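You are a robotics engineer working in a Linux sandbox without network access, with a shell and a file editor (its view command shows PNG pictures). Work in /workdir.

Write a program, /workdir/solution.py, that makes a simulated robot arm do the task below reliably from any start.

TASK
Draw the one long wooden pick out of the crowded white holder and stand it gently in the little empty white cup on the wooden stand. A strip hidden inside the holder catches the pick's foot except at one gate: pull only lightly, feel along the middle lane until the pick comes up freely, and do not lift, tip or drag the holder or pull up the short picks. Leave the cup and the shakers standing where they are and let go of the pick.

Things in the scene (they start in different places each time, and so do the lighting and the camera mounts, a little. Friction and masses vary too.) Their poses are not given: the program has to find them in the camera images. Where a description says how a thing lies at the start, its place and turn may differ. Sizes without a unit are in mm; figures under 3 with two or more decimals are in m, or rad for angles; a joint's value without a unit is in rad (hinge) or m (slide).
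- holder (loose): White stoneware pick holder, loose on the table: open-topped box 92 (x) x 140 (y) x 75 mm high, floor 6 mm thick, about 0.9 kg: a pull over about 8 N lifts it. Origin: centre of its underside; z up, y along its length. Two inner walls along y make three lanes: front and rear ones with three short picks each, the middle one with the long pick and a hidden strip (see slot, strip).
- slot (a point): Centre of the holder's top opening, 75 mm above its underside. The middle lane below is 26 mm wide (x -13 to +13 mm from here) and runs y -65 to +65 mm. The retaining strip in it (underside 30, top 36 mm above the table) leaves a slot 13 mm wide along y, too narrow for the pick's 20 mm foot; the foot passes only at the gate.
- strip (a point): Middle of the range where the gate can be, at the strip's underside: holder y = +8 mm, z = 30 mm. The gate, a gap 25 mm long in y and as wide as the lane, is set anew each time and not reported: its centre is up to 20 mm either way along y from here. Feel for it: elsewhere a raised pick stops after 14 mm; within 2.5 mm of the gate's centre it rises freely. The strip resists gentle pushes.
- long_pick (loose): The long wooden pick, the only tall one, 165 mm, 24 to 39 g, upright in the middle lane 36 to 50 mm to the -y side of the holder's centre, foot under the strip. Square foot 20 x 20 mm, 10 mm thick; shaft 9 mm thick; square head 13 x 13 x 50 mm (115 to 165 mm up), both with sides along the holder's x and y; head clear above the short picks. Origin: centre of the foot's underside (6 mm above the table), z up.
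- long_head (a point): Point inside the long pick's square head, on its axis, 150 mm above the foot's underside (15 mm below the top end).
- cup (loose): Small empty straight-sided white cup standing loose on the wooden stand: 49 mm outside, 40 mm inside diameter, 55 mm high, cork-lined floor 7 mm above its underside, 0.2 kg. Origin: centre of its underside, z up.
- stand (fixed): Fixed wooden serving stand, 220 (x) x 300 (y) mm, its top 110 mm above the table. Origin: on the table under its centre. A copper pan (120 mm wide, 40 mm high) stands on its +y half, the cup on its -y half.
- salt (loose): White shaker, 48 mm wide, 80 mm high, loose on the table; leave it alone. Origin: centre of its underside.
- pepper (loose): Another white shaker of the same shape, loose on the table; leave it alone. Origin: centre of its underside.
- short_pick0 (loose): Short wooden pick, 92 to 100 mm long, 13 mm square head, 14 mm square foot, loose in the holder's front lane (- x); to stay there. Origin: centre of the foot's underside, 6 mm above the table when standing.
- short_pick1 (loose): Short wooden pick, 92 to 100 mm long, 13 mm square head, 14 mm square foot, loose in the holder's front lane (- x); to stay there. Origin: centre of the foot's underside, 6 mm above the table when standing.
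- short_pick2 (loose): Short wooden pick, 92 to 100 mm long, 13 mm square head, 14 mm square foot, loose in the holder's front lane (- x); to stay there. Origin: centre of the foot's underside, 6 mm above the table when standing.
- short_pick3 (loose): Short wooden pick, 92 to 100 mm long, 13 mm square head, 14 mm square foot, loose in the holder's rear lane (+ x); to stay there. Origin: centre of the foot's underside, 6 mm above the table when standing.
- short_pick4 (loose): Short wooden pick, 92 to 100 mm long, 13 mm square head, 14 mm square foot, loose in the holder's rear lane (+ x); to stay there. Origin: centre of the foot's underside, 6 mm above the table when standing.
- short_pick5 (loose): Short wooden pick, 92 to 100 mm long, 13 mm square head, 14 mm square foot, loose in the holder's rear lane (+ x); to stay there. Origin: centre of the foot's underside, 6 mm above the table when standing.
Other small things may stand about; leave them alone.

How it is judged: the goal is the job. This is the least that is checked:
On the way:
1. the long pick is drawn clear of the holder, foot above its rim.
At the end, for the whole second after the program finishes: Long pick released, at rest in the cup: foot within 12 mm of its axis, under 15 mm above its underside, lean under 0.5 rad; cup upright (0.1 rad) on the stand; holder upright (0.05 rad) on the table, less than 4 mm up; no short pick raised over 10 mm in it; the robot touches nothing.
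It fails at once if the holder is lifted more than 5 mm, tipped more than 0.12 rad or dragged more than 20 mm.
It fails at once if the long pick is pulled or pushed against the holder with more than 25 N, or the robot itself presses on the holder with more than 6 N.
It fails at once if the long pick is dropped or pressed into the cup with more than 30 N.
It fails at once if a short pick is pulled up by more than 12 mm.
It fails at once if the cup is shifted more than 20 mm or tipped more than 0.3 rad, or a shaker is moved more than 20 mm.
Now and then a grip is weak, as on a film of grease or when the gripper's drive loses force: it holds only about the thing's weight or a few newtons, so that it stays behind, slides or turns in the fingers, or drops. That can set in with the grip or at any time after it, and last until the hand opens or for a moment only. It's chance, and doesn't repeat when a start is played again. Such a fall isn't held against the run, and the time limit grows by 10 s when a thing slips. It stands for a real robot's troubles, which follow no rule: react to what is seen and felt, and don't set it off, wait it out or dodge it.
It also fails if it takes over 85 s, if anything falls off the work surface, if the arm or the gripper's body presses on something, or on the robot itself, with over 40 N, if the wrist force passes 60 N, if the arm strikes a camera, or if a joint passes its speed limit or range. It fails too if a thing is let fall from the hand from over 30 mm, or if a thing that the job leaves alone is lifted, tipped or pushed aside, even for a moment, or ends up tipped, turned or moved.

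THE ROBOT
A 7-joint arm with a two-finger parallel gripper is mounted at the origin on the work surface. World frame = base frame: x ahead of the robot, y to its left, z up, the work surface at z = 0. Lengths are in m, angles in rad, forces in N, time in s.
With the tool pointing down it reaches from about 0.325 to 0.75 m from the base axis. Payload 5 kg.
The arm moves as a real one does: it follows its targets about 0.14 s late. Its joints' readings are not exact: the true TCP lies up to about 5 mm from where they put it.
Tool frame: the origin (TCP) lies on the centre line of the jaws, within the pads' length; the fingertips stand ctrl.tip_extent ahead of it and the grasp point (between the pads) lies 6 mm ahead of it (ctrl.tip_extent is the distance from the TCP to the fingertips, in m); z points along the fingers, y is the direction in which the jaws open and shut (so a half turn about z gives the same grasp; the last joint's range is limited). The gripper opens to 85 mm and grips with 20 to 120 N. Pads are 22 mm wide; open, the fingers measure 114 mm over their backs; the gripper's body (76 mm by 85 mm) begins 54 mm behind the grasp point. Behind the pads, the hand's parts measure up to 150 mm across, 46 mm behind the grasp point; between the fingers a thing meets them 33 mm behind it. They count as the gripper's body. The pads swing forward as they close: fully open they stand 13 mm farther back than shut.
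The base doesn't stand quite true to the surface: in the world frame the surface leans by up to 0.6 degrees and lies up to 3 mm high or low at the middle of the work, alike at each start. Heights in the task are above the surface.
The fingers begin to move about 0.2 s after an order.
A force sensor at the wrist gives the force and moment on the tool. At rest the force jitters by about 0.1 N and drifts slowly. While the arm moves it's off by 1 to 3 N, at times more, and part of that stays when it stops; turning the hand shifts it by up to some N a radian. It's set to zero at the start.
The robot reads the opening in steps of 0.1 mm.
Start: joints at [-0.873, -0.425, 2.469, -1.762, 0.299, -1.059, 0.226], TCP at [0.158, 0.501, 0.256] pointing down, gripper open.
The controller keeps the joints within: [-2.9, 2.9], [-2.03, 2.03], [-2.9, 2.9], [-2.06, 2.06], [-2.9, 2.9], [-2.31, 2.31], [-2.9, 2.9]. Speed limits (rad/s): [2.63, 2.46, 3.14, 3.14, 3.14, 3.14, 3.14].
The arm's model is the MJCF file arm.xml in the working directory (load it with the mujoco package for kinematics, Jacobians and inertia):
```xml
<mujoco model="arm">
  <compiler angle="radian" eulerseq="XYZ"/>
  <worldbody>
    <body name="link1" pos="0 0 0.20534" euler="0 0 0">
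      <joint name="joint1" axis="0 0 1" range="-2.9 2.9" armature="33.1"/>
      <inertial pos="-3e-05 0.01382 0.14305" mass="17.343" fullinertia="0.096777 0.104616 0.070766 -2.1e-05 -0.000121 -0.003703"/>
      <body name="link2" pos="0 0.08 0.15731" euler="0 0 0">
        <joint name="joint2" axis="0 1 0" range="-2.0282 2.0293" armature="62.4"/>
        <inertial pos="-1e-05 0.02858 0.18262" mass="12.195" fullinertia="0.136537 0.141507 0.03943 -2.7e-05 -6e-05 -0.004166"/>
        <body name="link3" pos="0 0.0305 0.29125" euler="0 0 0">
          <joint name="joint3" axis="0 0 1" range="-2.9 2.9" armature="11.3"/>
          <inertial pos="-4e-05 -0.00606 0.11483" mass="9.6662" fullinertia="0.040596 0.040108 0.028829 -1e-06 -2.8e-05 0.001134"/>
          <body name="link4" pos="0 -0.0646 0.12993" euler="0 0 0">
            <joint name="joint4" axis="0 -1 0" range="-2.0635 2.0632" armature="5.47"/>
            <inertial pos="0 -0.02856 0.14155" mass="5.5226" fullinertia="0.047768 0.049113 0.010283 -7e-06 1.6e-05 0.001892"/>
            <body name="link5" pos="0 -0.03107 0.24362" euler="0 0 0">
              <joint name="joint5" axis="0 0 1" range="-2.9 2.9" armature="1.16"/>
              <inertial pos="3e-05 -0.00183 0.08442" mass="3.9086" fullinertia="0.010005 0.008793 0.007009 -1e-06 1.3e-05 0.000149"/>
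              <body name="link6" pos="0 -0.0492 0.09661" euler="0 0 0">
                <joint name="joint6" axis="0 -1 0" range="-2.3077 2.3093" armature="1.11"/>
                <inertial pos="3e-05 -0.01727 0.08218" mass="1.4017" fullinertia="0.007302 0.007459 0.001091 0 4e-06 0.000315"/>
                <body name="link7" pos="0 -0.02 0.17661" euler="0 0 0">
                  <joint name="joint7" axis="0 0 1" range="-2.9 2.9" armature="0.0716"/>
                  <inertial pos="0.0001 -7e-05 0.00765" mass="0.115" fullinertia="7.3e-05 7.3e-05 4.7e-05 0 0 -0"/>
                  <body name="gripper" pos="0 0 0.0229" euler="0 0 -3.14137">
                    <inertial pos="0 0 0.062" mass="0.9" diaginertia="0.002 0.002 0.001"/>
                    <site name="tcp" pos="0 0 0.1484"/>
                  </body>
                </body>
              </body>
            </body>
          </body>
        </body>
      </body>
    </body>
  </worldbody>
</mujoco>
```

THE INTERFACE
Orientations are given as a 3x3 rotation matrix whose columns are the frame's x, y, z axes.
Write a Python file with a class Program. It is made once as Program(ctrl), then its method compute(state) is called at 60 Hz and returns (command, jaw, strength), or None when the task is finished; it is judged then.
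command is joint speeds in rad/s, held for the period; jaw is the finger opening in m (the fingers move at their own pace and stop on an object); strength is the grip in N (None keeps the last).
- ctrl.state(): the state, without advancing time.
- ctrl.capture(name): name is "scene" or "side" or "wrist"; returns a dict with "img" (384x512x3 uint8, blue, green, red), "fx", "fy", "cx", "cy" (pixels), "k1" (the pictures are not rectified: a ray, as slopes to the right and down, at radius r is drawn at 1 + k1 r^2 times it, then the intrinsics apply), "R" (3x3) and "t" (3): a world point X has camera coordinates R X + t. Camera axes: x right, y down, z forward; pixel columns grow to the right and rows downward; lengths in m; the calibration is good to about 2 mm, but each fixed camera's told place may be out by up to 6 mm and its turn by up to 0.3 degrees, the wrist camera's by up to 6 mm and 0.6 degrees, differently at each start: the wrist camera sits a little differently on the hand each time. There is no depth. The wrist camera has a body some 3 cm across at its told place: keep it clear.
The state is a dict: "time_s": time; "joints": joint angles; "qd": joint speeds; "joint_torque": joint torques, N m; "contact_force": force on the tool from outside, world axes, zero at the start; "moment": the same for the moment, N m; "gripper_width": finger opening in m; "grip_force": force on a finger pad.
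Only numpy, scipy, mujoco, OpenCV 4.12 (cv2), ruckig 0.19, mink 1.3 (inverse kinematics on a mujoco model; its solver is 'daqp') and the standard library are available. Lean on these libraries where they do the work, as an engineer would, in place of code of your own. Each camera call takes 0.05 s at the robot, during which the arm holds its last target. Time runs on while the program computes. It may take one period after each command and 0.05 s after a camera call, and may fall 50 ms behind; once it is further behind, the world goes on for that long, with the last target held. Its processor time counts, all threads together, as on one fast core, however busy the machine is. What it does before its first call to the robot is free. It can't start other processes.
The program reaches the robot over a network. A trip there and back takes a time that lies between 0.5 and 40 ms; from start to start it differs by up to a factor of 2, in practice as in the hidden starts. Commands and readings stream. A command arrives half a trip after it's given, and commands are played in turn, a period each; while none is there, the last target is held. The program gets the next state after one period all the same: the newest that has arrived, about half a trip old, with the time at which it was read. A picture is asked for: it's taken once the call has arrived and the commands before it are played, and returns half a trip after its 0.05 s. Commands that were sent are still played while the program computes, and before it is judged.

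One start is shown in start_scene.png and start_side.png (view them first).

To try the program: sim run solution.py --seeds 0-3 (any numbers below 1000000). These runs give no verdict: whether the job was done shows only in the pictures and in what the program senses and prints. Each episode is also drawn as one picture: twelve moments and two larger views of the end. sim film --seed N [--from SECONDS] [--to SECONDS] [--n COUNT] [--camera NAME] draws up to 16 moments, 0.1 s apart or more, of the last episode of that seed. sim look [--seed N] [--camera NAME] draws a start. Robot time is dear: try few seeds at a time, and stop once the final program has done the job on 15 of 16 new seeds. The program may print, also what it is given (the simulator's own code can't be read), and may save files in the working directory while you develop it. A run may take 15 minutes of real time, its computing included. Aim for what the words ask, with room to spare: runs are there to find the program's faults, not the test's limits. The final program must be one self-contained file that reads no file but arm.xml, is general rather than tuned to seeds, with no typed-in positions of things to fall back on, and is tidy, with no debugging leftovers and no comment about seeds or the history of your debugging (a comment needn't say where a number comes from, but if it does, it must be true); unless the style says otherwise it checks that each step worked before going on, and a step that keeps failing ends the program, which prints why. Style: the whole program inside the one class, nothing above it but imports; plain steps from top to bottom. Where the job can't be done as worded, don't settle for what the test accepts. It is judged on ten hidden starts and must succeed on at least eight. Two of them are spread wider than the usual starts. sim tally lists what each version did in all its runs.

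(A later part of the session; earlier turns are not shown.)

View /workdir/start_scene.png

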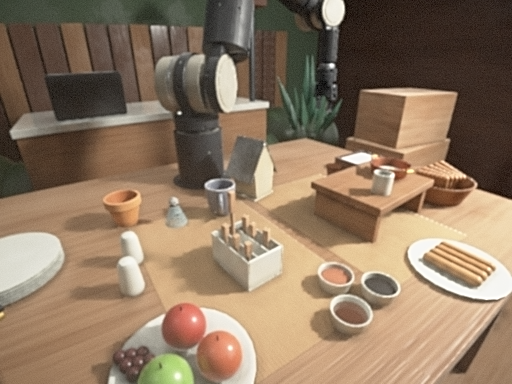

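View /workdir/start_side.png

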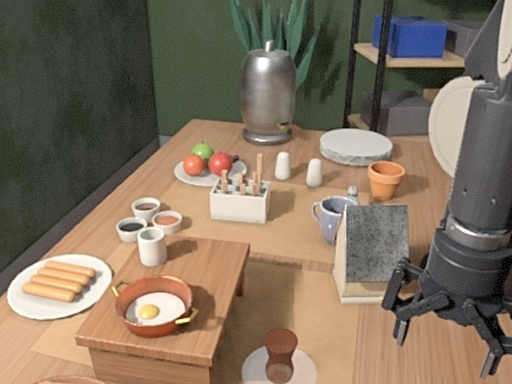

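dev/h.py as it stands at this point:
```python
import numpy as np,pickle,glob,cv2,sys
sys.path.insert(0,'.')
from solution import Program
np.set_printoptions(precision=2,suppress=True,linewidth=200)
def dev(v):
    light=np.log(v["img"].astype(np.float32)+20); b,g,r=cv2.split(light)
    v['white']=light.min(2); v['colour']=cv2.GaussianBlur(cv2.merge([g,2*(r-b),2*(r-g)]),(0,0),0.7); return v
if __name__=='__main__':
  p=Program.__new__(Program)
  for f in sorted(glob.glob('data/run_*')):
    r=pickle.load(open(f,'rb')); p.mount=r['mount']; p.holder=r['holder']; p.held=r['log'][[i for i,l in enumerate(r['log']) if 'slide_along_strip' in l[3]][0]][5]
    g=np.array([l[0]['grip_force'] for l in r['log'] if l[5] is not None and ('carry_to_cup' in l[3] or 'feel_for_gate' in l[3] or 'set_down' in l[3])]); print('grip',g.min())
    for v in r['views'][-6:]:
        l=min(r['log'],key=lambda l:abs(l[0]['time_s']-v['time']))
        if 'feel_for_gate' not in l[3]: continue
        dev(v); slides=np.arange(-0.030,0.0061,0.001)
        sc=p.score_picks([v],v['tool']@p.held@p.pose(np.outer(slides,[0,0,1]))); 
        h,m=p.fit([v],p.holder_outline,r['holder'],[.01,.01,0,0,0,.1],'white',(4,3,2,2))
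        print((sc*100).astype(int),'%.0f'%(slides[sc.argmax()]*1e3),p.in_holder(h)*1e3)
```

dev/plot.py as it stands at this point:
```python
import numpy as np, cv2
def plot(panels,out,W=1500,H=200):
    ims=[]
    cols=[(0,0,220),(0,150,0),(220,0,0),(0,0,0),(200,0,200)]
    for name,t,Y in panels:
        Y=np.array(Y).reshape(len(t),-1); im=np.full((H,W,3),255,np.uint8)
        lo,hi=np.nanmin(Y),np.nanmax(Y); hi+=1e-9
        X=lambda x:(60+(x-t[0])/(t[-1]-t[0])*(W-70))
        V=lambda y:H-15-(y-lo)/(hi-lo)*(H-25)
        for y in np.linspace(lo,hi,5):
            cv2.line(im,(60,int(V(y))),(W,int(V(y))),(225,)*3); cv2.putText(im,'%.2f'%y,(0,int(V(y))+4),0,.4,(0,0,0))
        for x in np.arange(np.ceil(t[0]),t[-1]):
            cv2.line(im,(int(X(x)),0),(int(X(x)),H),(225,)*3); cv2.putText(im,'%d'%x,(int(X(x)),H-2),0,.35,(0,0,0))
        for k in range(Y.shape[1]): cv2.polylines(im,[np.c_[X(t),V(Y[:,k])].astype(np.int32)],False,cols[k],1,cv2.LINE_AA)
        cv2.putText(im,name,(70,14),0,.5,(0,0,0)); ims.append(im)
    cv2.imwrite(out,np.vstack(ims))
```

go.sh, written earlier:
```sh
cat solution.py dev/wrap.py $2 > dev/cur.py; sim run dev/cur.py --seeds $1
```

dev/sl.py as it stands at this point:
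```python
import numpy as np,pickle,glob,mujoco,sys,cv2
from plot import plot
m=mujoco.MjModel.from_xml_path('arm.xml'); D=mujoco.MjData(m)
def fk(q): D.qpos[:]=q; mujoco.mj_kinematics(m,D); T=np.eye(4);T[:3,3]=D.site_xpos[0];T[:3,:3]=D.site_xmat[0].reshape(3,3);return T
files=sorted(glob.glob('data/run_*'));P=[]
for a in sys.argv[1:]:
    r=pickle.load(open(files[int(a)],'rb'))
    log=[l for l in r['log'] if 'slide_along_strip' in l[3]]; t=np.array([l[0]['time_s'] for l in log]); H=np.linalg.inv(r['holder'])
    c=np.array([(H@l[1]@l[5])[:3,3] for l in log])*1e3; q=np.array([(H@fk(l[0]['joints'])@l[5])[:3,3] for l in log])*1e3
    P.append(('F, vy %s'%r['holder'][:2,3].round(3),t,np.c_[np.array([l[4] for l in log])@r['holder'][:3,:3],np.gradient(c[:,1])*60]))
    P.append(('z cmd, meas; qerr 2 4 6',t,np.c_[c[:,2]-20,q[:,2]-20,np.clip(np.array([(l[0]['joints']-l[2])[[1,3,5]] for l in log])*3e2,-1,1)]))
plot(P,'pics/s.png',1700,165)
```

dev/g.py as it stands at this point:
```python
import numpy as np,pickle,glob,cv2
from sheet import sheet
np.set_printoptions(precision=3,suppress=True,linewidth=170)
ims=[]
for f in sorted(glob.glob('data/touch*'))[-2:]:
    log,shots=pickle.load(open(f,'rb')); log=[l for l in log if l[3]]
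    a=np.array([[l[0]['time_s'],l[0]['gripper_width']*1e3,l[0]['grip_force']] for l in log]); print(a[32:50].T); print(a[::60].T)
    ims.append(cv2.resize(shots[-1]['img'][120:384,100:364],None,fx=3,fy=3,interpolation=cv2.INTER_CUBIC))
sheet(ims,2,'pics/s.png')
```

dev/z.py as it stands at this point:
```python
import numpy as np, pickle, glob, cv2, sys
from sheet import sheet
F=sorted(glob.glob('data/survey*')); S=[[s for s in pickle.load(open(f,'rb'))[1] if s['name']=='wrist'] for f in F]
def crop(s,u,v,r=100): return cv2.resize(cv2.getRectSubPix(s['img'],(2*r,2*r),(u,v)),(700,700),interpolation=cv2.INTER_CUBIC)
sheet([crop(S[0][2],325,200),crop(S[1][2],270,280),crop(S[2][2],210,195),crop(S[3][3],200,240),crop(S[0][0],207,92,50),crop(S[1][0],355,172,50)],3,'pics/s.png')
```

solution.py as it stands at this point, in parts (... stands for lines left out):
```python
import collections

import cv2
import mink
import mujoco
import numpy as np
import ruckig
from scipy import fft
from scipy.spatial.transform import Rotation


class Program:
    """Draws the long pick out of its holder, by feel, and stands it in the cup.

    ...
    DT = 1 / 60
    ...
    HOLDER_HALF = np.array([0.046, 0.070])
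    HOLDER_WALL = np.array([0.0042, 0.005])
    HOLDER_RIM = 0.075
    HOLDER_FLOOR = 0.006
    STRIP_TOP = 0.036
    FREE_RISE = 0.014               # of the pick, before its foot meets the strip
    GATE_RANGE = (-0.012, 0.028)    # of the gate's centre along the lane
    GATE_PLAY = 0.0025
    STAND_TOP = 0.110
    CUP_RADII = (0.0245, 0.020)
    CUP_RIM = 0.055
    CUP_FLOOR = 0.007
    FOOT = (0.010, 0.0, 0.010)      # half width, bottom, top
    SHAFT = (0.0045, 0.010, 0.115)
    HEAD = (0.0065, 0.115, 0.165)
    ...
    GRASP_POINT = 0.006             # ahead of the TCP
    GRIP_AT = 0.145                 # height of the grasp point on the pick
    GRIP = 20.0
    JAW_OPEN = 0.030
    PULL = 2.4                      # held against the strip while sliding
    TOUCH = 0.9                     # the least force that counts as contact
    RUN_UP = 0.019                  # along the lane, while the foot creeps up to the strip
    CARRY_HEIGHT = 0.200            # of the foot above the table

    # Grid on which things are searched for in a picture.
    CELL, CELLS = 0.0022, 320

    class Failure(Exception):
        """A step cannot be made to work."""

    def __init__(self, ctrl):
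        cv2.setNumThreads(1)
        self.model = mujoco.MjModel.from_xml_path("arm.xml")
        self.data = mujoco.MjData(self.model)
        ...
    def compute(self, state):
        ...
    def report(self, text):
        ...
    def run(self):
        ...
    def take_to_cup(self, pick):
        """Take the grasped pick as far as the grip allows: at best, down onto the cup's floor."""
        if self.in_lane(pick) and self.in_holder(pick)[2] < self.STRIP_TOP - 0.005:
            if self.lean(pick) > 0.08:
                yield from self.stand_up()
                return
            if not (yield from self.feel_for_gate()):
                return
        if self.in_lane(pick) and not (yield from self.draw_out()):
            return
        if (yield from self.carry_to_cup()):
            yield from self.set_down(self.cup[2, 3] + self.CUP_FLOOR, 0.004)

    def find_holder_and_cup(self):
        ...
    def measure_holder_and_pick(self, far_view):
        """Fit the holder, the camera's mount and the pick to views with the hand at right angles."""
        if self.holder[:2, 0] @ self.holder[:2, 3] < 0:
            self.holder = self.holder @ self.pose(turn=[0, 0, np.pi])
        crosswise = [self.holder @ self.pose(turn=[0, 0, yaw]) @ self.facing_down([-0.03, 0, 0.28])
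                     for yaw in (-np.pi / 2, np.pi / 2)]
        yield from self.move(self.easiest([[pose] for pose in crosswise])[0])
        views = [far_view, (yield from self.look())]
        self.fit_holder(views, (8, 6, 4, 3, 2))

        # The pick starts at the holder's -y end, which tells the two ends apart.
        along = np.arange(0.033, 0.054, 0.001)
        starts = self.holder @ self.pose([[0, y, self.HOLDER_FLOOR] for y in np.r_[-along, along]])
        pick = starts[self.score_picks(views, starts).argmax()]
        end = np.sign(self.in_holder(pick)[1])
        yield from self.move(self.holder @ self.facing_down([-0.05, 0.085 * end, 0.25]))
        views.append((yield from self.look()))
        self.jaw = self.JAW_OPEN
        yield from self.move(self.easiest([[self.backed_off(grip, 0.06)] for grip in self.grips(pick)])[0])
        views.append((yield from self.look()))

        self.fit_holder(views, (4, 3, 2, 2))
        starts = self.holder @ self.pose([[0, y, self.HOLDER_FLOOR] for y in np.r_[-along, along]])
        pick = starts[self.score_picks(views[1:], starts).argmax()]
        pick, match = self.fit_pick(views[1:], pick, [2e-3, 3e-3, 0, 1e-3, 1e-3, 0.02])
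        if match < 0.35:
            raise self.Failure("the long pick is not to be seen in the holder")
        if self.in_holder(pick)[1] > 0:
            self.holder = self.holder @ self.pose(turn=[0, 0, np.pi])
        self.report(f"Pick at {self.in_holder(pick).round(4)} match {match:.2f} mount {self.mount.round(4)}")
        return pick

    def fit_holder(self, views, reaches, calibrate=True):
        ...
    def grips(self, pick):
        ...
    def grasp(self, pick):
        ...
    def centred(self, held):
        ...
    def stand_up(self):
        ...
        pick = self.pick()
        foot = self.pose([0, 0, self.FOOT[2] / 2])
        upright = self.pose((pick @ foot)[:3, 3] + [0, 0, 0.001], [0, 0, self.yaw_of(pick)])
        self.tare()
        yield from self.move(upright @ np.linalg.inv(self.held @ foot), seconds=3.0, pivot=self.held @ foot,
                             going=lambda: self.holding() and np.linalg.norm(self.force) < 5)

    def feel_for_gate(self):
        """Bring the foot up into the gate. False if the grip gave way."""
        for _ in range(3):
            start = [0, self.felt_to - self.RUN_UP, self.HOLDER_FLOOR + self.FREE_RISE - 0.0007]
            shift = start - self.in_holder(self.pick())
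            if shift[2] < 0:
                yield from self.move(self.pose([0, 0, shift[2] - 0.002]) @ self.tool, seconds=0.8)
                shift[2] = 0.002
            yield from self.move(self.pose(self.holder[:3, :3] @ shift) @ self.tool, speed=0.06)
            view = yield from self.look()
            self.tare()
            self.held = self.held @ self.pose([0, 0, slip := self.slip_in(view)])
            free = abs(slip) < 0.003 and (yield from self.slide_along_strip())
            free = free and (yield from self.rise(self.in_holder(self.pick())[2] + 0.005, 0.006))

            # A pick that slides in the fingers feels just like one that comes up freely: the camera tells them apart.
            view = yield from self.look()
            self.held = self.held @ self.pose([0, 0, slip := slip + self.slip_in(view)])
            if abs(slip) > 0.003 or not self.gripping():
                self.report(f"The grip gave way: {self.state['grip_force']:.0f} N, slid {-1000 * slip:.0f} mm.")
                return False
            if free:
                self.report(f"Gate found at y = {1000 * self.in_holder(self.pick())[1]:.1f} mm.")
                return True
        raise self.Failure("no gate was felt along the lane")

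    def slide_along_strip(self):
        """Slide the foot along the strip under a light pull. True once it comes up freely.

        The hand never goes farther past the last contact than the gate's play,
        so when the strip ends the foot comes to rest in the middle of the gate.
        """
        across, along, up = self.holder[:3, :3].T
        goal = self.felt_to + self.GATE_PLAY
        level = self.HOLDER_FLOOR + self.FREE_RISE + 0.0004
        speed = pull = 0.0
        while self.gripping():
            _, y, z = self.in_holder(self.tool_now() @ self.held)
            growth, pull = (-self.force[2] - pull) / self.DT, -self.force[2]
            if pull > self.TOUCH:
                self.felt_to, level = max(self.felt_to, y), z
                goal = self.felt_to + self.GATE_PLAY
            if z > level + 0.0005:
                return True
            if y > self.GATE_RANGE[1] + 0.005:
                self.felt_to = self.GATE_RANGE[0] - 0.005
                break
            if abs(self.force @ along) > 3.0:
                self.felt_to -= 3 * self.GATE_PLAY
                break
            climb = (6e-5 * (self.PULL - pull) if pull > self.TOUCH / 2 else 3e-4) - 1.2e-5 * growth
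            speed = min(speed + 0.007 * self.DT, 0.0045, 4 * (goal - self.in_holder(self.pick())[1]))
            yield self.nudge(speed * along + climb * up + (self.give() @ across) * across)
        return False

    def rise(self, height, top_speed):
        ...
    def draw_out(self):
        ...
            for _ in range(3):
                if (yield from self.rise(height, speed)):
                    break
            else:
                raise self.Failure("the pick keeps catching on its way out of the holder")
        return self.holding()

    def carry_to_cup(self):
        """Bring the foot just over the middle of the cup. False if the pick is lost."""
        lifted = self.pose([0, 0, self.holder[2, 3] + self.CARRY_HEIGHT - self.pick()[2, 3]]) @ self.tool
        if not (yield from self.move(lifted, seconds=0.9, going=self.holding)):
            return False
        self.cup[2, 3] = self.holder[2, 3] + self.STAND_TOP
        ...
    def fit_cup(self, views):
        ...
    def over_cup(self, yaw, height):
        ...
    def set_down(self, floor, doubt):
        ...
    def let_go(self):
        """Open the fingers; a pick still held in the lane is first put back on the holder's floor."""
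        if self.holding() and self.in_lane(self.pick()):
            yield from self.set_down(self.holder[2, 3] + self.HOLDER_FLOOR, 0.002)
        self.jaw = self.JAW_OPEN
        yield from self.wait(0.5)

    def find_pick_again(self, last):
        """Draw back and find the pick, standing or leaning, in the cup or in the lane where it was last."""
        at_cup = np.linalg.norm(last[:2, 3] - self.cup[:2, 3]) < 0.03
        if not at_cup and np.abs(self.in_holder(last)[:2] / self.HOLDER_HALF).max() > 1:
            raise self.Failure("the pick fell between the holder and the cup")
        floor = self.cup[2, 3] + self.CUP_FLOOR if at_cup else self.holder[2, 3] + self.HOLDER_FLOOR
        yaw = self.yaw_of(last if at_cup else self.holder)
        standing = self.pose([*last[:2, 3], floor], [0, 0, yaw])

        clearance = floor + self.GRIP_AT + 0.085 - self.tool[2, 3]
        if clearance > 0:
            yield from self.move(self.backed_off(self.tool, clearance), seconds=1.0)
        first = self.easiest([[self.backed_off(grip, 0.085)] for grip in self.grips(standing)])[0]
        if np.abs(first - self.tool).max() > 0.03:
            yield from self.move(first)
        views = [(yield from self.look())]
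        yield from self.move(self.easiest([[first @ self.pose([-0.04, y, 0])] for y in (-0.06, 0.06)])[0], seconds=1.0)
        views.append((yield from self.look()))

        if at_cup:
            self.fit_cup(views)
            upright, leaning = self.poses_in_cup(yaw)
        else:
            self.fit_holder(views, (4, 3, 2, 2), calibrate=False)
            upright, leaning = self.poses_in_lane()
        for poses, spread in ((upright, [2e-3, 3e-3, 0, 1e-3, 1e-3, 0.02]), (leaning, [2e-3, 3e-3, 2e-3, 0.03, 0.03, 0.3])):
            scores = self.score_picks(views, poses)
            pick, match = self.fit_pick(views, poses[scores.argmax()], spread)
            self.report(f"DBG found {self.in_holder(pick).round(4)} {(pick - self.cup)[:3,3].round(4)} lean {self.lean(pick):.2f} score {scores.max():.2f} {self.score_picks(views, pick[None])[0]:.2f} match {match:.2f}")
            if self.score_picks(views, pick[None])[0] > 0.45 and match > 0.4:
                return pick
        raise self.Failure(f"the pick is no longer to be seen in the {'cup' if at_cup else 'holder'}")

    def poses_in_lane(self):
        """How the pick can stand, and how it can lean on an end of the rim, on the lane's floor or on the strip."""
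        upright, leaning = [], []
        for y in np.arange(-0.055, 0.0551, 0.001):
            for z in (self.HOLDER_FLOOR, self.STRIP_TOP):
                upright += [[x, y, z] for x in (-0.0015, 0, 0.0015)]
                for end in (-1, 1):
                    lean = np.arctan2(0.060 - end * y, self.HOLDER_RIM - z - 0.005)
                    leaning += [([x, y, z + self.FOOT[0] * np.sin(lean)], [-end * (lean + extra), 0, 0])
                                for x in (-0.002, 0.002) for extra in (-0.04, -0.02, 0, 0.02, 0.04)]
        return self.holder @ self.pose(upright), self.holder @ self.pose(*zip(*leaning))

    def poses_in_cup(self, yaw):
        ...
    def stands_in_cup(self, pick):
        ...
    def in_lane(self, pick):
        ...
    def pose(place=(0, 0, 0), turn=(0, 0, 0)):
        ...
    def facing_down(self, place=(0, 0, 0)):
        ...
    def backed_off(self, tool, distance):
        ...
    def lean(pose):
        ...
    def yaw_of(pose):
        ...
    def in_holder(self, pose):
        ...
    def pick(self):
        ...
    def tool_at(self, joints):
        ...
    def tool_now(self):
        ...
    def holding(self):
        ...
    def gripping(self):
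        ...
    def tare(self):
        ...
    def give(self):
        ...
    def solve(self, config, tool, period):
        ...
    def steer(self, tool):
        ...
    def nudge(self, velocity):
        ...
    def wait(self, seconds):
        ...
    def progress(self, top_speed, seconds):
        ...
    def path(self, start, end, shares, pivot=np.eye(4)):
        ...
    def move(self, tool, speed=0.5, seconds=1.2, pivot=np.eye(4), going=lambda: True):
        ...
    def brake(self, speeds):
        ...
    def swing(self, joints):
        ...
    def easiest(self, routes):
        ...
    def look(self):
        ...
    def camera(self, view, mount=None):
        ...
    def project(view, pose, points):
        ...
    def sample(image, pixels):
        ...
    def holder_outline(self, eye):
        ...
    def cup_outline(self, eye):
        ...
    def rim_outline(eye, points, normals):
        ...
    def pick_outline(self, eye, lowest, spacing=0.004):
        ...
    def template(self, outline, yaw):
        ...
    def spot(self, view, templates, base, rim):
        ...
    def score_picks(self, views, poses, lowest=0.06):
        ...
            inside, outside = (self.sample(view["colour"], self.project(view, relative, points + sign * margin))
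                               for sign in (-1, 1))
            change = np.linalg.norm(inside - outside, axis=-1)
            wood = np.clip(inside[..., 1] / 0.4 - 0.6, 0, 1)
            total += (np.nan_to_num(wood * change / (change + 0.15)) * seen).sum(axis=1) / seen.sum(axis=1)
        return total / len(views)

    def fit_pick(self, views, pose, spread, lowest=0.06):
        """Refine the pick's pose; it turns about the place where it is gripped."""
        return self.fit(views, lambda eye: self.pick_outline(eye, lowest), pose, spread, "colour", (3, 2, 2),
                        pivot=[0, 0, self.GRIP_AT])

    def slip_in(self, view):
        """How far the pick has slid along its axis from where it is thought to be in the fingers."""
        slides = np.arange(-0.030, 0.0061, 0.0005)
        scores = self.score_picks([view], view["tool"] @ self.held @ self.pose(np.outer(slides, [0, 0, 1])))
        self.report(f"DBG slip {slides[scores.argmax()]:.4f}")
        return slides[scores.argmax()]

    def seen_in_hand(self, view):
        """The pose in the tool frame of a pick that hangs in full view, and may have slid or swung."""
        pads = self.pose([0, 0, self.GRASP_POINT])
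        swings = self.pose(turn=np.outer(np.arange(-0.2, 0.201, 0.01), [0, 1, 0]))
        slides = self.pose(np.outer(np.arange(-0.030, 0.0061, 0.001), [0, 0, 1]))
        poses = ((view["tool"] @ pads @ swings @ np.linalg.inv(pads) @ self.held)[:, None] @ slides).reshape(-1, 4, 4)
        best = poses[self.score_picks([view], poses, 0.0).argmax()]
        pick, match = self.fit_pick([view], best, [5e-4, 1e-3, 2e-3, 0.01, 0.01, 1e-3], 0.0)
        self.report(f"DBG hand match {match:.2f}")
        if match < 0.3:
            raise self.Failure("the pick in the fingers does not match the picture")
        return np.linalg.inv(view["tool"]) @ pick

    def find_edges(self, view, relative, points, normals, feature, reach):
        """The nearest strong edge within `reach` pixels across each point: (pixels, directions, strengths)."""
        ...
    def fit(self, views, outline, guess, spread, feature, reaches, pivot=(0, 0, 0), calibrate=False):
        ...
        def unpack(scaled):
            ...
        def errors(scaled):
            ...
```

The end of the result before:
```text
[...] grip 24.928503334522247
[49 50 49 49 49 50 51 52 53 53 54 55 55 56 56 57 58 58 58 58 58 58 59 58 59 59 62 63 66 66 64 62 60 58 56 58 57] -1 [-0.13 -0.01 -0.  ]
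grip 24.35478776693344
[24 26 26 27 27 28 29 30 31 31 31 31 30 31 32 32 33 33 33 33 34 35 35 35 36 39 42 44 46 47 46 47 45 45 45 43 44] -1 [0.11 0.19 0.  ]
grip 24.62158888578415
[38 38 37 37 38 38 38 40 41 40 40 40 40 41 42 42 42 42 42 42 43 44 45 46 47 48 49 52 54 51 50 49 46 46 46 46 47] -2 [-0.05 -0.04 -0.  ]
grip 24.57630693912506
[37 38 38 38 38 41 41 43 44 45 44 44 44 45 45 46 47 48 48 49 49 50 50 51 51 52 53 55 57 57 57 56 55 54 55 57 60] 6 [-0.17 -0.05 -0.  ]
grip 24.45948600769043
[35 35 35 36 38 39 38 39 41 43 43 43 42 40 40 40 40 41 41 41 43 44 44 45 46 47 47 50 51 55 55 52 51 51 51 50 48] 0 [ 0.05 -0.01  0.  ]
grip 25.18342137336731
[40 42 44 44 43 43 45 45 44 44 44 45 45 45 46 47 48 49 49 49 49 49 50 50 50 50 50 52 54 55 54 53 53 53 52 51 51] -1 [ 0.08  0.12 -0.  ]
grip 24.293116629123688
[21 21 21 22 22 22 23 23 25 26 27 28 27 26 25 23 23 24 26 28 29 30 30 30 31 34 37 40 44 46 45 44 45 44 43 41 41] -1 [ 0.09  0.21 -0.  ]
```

```bash
cd /workdir; python - <<'E'
s=open('solution.py').read()
i=s.index("    def slip_in"); j=s.index("    def seen_in_hand")
s=s[:i]+'''    def slip_in(self, view):
        """How far the pick has slid up its axis in the fingers, by the three edges that run across its head."""
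        half, bottom, top = self.HEAD
        relative = np.linalg.inv(self.camera(view)) @ view["tool"] @ self.held
        front = half * np.sign(np.linalg.inv(relative)[0, 3])
        slides = np.arange(-0.030, 0.0061, 0.0005)
        score = 0
        for x, z in ((-front, top), (front, top), (front, bottom)):
            edge = np.stack(np.broadcast_arrays(x, np.linspace(-0.005, 0.005, 9), z + slides[:, None]), axis=-1)
            pixels = self.project(view, relative, edge)
            above, below = (self.sample(view["colour"], pixels + [0, step]) for step in (-1.2, 1.2))
            change = np.linalg.norm(above - below, axis=-1)
            score += np.nan_to_num(change / (change + 0.15)).mean(axis=1)
        self.dbg = score
        return slides[score.argmax()]

'''+s[j:]
open('solution.py','w').write(s)
E
cat > dev/i.py <<'E'
from h import *
from plot import plot
import mujoco
p=Program.__new__(Program); P=[]; sl=np.arange(-0.030,0.0061,0.0005)*1e3
for f in sorted(glob.glob('data/run_*')):
    r=pickle.load(open(f,'rb')); p.mount=r['mount']; p.holder=r['holder']; p.held=r['log'][[i for i,l in enumerate(r['log']) if 'slide_along_strip' in l[3]][0]][5]
    Y=[];o=[]
    for v in r['views']:
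        l=min(r['log'],key=lambda l:abs(l[0]['time_s']-v['time']))
        if 'feel_for_gate' not in l[3] and 'carry_to_cup' not in l[3]: continue
        o.append(p.slip_in(dev(v))*1e3); Y.append(p.dbg)
    print(np.array(o)); P.append(('',sl,np.array(Y).T))
Y=[]
for f in sorted(glob.glob('data/touch*'))[-2:]:
    log,shots=pickle.load(open(f,'rb')); v=dev(shots[-1]); p.mount=shots[0]['mount']
    p.model=mujoco.MjModel.from_xml_path('arm.xml'); p.data=mujoco.MjData(p.model)
    v['tool']=p.tool_at(v['q']); v['told']=np.linalg.inv(np.r_[np.c_[v["R"], v["t"]], [[0, 0, 0, 1]]])
    p.held=p.facing_down([0,0,0.1545-0.006]); print(p.slip_in(v)); Y.append(p.dbg)
P.append(('touch',sl,np.array(Y).T))
plot(P,'pics/s.png',1200,150)
E
python dev/i.py
```

View /workdir/pics/s.png

```text
[ 1.  -0.5]
[-1.5  0.5]
[-1.  -1.5]
[-2.5 -2.5]
[-2.  -2.5]
[-0.5 -0.5]
[0.  0.5]
[-0.5  0.5 -0.5]
-0.007499999999999979
-0.0014999999999999736
```

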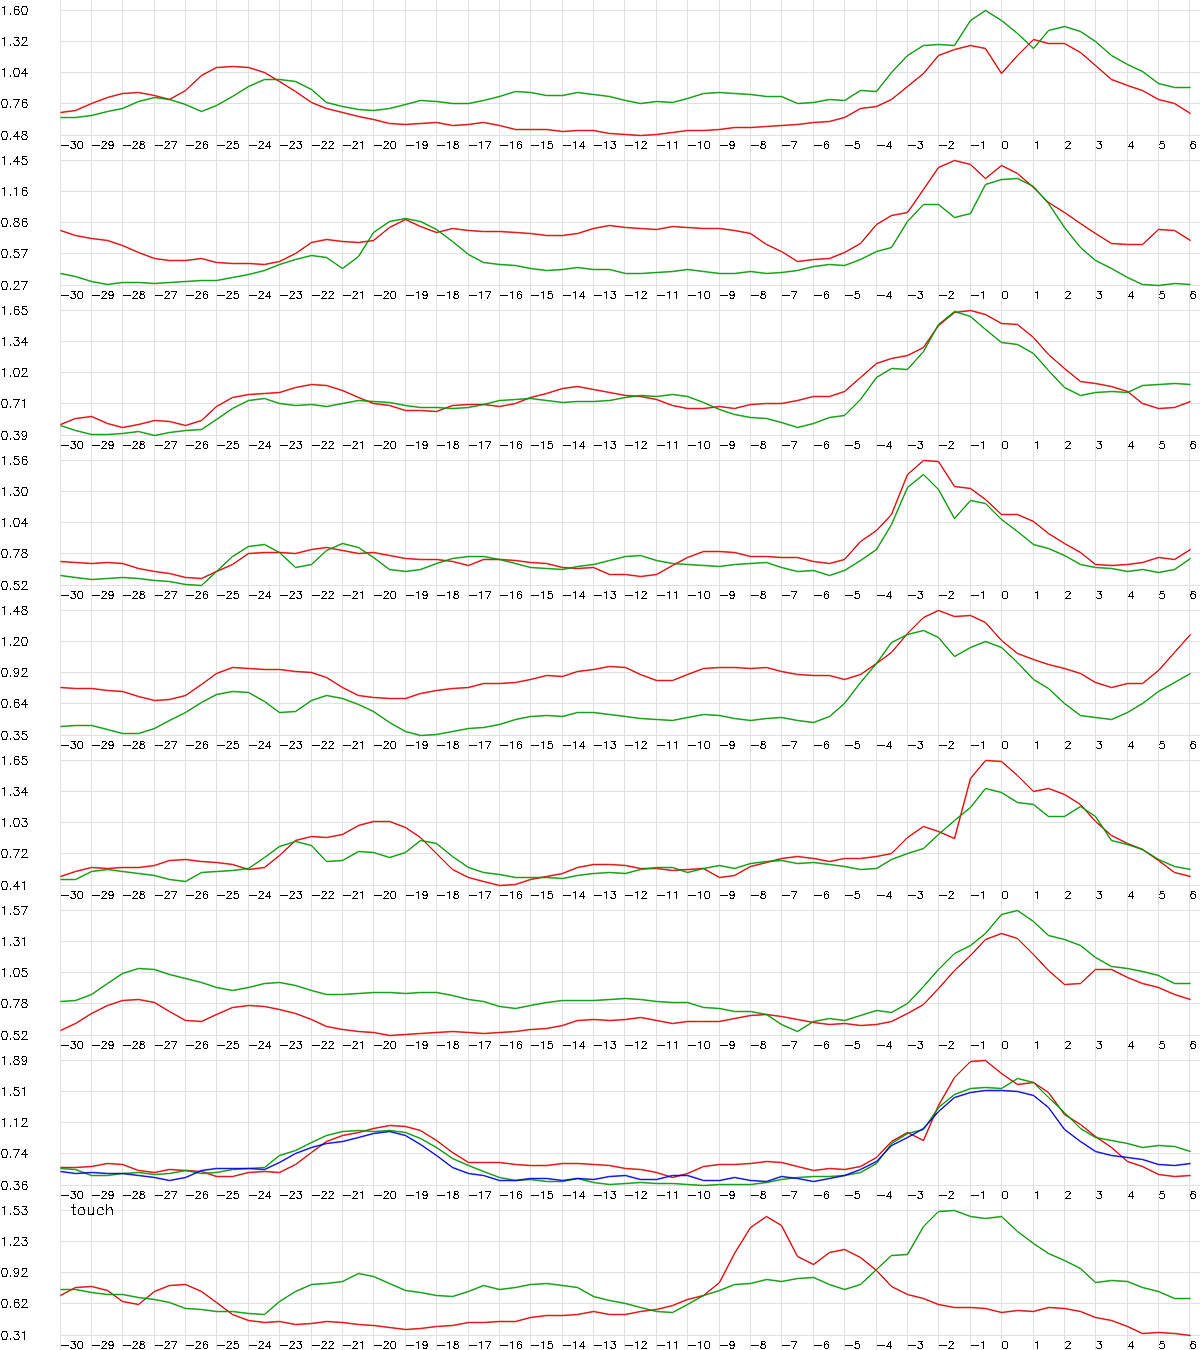

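```bash
cd /workdir; python - <<'E'
s=open('solution.py').read()
s=s.replace("        self.dbg = score\n        return slides[score.argmax()]","        return slides[ndimage.gaussian_filter1d(score, 2).argmax()]").replace("from scipy import fft","from scipy import fft, ndimage")
i=s.index("    def feel_for_gate"); j=s.index("    def slide_along_strip")
s=s[:i]+'''    def feel_for_gate(self):
        """Bring the foot up into the gate. False if that takes a fresh grasp."""
        start = [0, self.felt_to - self.RUN_UP, self.HOLDER_FLOOR + self.FREE_RISE - 0.0007]
        shift = self.holder[:3, :3] @ (start - self.in_holder(self.pick()))
        yield from self.move(self.pose(shift) @ self.tool, speed=0.06)
        slip = self.slip_in((yield from self.look()))
        self.tare()
        free = False
        if abs(slip) < 0.005:
            if (yield from self.slide_along_strip()):
                free = yield from self.rise(self.in_holder(self.pick())[2] + 0.008, 0.005)
            # A pick that slides in the fingers feels like one that comes up freely: the camera tells them apart.
            slip = self.slip_in((yield from self.look())) - slip
        self.report(f"DBG slip {slip:.4f}")
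        if abs(slip) > 0.004 or not self.gripping():
            self.held = self.held @ self.pose([0, 0, slip])
            self.report(f"The grip gave way: {self.state['grip_force']:.0f} N, slid {-1000 * slip:.0f} mm.")
            return False
        y = self.in_holder(self.pick())[1]
        self.report(f"Gate found at y = {1000 * y:.1f} mm." if free else "The pick did not come up freely.")
        return free

'''+s[j:]
s=s.replace("self.HOLDER_FLOOR, 0.002)","self.HOLDER_FLOOR, 0.003)")
open('solution.py','w').write(s)
E
cat > dev/inj.py <<'E'

Logged = Program
class Program(Logged):
    """Dev only: opens the fingers once, when WHEN is true, for HOLD seconds."""
    t0=None
    def compute(self, state):
        out = super().compute(state)
        if out is None: return out
        if self.t0 is None and self.held is not None and WHEN(self): self.t0=state['time_s']; self.report('INJECT')
        if self.t0 is not None and state['time_s']<self.t0+HOLD: return out[0],0.0155,out[2]
        return out
    def holding(self): return super().holding()
    def gripping(self): return self.holding() if self.t0 is not None and self.state['time_s']<self.t0+1.2 else super().gripping()
E
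cat > dev/inj1.py <<'E'
WHEN=lambda s:'slide_along_strip' in s.stack() and s.felt_to>-0.008
HOLD=0.3
E
cat > dev/inj2.py <<'E'
WHEN=lambda s:'draw_out' in s.stack() and s.in_holder(s.pick())[2]>0.05
HOLD=0.8
E
sh dev/go.sh 6 "dev/inj.py dev/inj1.py"; sh dev/go.sh 5 "dev/inj.py dev/inj2.py"
```

```text
seed 6: ran (72.23 s, 0.4 s of it while the program computed)
  peaks (forces smoothed over 0.04 s; joint_speed as a share of its limit): {'wrist_N': 4.63, 'joint_speed': 0.64}
  printed:
      3.9 s  Holder at [ 0.47 -0.18] (0.80), cup at [0.629 0.185] (0.87).
      9.2 s  Pick at [ 0.     -0.0406  0.006 ] match 0.72 mount [-0.0009  0.0003  0.0019  0.006   0.0005  0.0018]
     19.7 s  INJECT
     24.6 s  DBG slip -0.0130
     24.6 s  The grip gave way: 24 N, slid 13 mm.
     28.1 s  DBG down 0.0011 force [-0.15  0.    1.13]
     31.4 s  DBG found [-0.0006 -0.0068  0.006 ] [-0.1604 -0.3694 -0.1015] lean 0.00 score 0.49 0.51 match 0.81
     52.8 s  DBG slip 0.0005
     52.8 s  Gate found at y = 26.6 mm.
     59.2 s  DBG hand match 0.71
     59.2 s  DBG cup [0.6301 0.1843 0.1112] seen [ 0.0003 -0.0001 -0.0004]
     60.7 s  DBG hand match 0.68
     60.7 s  DBG cup [0.6304 0.1841 0.1105] seen [-0.0002  0.0001 -0.0001]
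     67.3 s  DBG down -0.0004 force [-0.14 -0.22  1.25]
     70.5 s  DBG found [-0.1084  0.3816  0.1159] [0.0002 0.0008 0.007 ] lean 0.00 score 0.62 0.62 match 0.57
     70.5 s  The pick stands in the cup.
        grasp Fz -0.2..2.2 side 2.9;    slide_along_strip Fz -3.4..1.2 side 1.4;    rise Fz -0.4..0.4 side 0.6;    set_down Fz -0.3..0.9 side 0.5; id [ 0.474 -0.18 ]
seed 6 drawn, picture: /workdir/pics/film_19_6.png
1 run
seed 5: ran (28.95 s, 0.53 s of it while the program computed)
  peaks (forces smoothed over 0.04 s; joint_speed as a share of its limit): {'wrist_N': 3.85, 'joint_speed': 0.64}
  printed:
      2.3 s  Holder at [ 0.594 -0.065] (0.71), cup at [0.607 0.143] (0.91).
      7.6 s  Pick at [-0.0002 -0.0437  0.006 ] match 0.82 mount [-0.0012  0.0035  0.0001 -0.0023  0.001   0.0011]
     21.9 s  DBG slip 0.0000
     21.9 s  Gate found at y = -10.3 mm.
     23.7 s  INJECT
     27.1 s  DBG found [ 0.    -0.01   0.006] [-0.0204 -0.2198 -0.1059] lean 0.00 score 0.45 0.45 match 0.85
     27.1 s  DBG found [-0.0017  0.0322  0.0424] [-0.0074 -0.1795 -0.0696] lean 0.73 score 0.25 0.26 match 0.14
     27.1 s  Stopped: the pick is no longer to be seen in the holder
        grasp Fz -0.4..1.1 side 2.1;    slide_along_strip Fz -3.7..0.2 side 1.1;    rise Fz -0.6..0.3 side 0.6;    set_down Fz 0.0..0.0 side 0.0; id [ 0.59  -0.067]
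seed 5 drawn, picture: /workdir/pics/film_20_5.png
1 run
```

```bash
cd /workdir; python - <<'E'
s=open('solution.py').read()
i=s.index("        for poses, spread in ((upright"); j=s.index("    def poses_in_lane")
s=s[:i]+'''        found = [self.best_pick(views, upright, self.UPRIGHT_SPREAD), self.best_pick(views, leaning, self.LEANING_SPREAD)]
        for pick, match in found: self.report(f"DBG found {self.in_holder(pick).round(4)} {(pick - self.cup)[:3,3].round(4)} lean {self.lean(pick):.2f} score {self.score_picks(views, pick[None])[0]:.2f} match {match:.2f}")
        pick, match = found[self.score_picks(views, np.array([pick for pick, _ in found])).argmax()]
        if match < 0.35:
            raise self.Failure(f"the pick is no longer to be seen in the {'cup' if at_cup else 'holder'}")
        return pick

'''+s[j:]
i=s.index("    def fit_pick"); j=s.index("    def slip_in")
s=s[:i]+'''    def best_pick(self, views, poses, spread, lowest=0.06):
        """The best of the possible poses of the pick, refined: (pose, share of the outline that matches)."""
        best = poses[self.score_picks(views, poses, lowest).argmax()]
        return self.fit(views, lambda eye: self.pick_outline(eye, lowest), best, spread, "colour", (3, 2, 2),
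                        pivot=[0, 0, self.GRIP_AT])

'''+s[j:]
def rep(a,b):
    global s
    assert s.count(a)==1,(a,s.count(a)); s=s.replace(a,b)
rep('''        best = poses[self.score_picks([view], poses, 0.0).argmax()]
        pick, match = self.fit_pick([view], best, [5e-4, 1e-3, 2e-3, 0.01, 0.01, 1e-3], 0.0)''','''        pick, match = self.best_pick([view], poses, self.HELD_SPREAD, lowest=0.0)''')
rep('''        starts = self.holder @ self.pose([[0, y, self.HOLDER_FLOOR] for y in np.r_[-along, along]])
        pick = starts[self.score_picks(views[1:], starts).argmax()]
        pick, match = self.fit_pick(views[1:], pick, [2e-3, 3e-3, 0, 1e-3, 1e-3, 0.02])''','''        pick, match = self.best_pick(views[1:], self.holder @ starts, self.UPRIGHT_SPREAD)''')
rep('''        starts = self.holder @ self.pose([[0, y, self.HOLDER_FLOOR] for y in np.r_[-along, along]])
        pick = starts[self.score_picks(views, starts).argmax()]''','''        starts = self.pose([[0, y, self.HOLDER_FLOOR] for y in np.r_[-along, along]])
        pick, _ = self.best_pick(views, self.holder @ starts, self.UPRIGHT_SPREAD)''')
rep('''    class Failure''','''    # How far a first guess at the pick's pose may be out: along its axes, then about them.
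    UPRIGHT_SPREAD = (0.002, 0.003, 0, 0.001, 0.001, 0.02)
    LEANING_SPREAD = (0.002, 0.003, 0.002, 0.03, 0.03, 0.3)
    HELD_SPREAD = (0.0005, 0.001, 0.002, 0.01, 0.01, 0.001)

    class Failure''')
open('solution.py','w').write(s)
E
cat > dev/inj3.py <<'E'
WHEN=lambda s:'carry_to_cup' in s.stack() and 'look' in s.stack()
HOLD=0.8
E
cat > dev/inj4.py <<'E'
WHEN=lambda s:'draw_out' in s.stack() and s.in_holder(s.pick())[2]>0.10
HOLD=0.8
E
sh dev/go.sh 3 "dev/inj.py dev/inj3.py"; sh dev/go.sh 7 "dev/inj.py dev/inj4.py"
```

```text
seed 3: ran (45.48 s, 0.87 s of it while the program computed)
  peaks (forces smoothed over 0.04 s; joint_speed as a share of its limit): {'wrist_N': 3.41, 'joint_speed': 0.64}
  printed:
      4.1 s  Holder at [ 0.519 -0.251] (0.69), cup at [0.634 0.247] (0.92).
      9.2 s  Pick at [-0.0008 -0.0436  0.006 ] match 0.75 mount [0.0012 0.0011 0.0004 0.0047 0.0009 0.0024]
     13.0 s  DBG slip -0.0275
     13.0 s  The grip gave way: 25 N, slid 27 mm.
     13.0 s  DBG down -0.0142 force [0. 0. 0.]
     16.4 s  DBG found [ 0.0001 -0.0367  0.006 ] [-0.1484 -0.4854 -0.1015] lean 0.00 score 0.69 match 0.75
     16.4 s  DBG found [-0.0009  0.0207  0.0144] [-0.0963 -0.5096 -0.0932] lean 0.94 score 0.25 match 0.21
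     32.7 s  DBG slip -0.0015
     32.7 s  Gate found at y = -9.0 mm.
     39.1 s  INJECT
     39.5 s  DBG hand match 0.38
     39.5 s  DBG cup [0.6339 0.2435 0.1115] seen [-0.007  -0.     -0.0247]
     43.8 s  DBG found [-0.5011 -0.1135  0.1164] [0.     0.0016 0.007 ] lean 0.00 score 0.63 match 0.54
     43.8 s  DBG found [-0.4946 -0.1093  0.1208] [ 0.0009 -0.0062  0.0114] lean 0.48 score 0.42 match 0.25
     43.8 s  The pick stands in the cup.
        grasp Fz -0.7..1.3 side 0.7;    slide_along_strip Fz -3.1..0.3 side 1.0;    rise Fz -0.3..0.3 side 0.5;    set_down Fz 0.0..0.0 side 0.0; id [ 0.518 -0.255]
seed 3 drawn, picture: /workdir/pics/film_21_3.png
1 run
seed 7: ran (84.38 s, 1.56 s of it while the program computed)
  peaks (forces smoothed over 0.04 s; joint_speed as a share of its limit): {'wrist_N': 4.83, 'joint_speed': 0.64}
  printed:
      2.3 s  Holder at [ 0.565 -0.056] (0.70), cup at [0.557 0.174] (0.90).
      8.0 s  Pick at [ 0.0003 -0.05    0.006 ] match 0.73 mount [ 0.0031 -0.0002  0.0013  0.0035 -0.004   0.0046]
     24.9 s  DBG slip 0.0000
     24.9 s  Gate found at y = 0.0 mm.
     27.7 s  INJECT
     32.4 s  DBG found [ 0.0016 -0.0016  0.006 ] [ 0.0079 -0.2329 -0.1045] lean 0.00 score 0.57 match 0.47
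     32.4 s  DBG found [0.002  0.0408 0.0448] [ 0.037  -0.2638 -0.0657] lean 1.26 score 0.23 match 0.22
     37.6 s  DBG slip -0.0055
     37.6 s  The grip gave way: 6 N, slid 5 mm.
     45.3 s  DBG down -0.0030 force [-0.25 -0.02 -0.09]
     48.6 s  DBG found [-0.0016 -0.0218  0.006 ] [-0.0036 -0.2159 -0.1045] lean 0.00 score 0.63 match 0.78
     48.6 s  DBG found [0.001  0.0404 0.0452] [ 0.0376 -0.2626 -0.0654] lean 1.26 score 0.31 match 0.30
     63.5 s  DBG slip 0.0000
     63.5 s  Gate found at y = 0.0 mm.
     69.6 s  DBG hand match 0.71
     69.6 s  DBG cup [0.5582 0.1713 0.1086] seen [ 0.     -0.0003 -0.0026]
     71.0 s  DBG hand match 0.74
     71.0 s  DBG cup [0.5582 0.1712 0.1082] seen [ 0.0001 -0.     -0.0001]
     79.2 s  DBG down -0.0021 force [-0.13 -0.07  1.33]
     82.5 s  DBG found [-0.1533 -0.1718  0.1155] [ 0.001 -0.     0.007] lean 0.00 score 0.64 match 0.66
     82.5 s  DBG found [-0.1546 -0.1713  0.1184] [0.0022 0.0005 0.0099] lean 0.25 score 0.35 match 0.28
     82.5 s  The pick stands in the cup.
        grasp Fz -0.7..1.9 side 0.9;    slide_along_strip Fz -2.9..0.3 side 1.1;    rise Fz -0.6..0.6 side 0.5;    set_down Fz -0.4..0.9 side 0.7; id [ 0.567 -0.059]
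seed 7 drawn, picture: /workdir/pics/film_22_7.png
1 run
```

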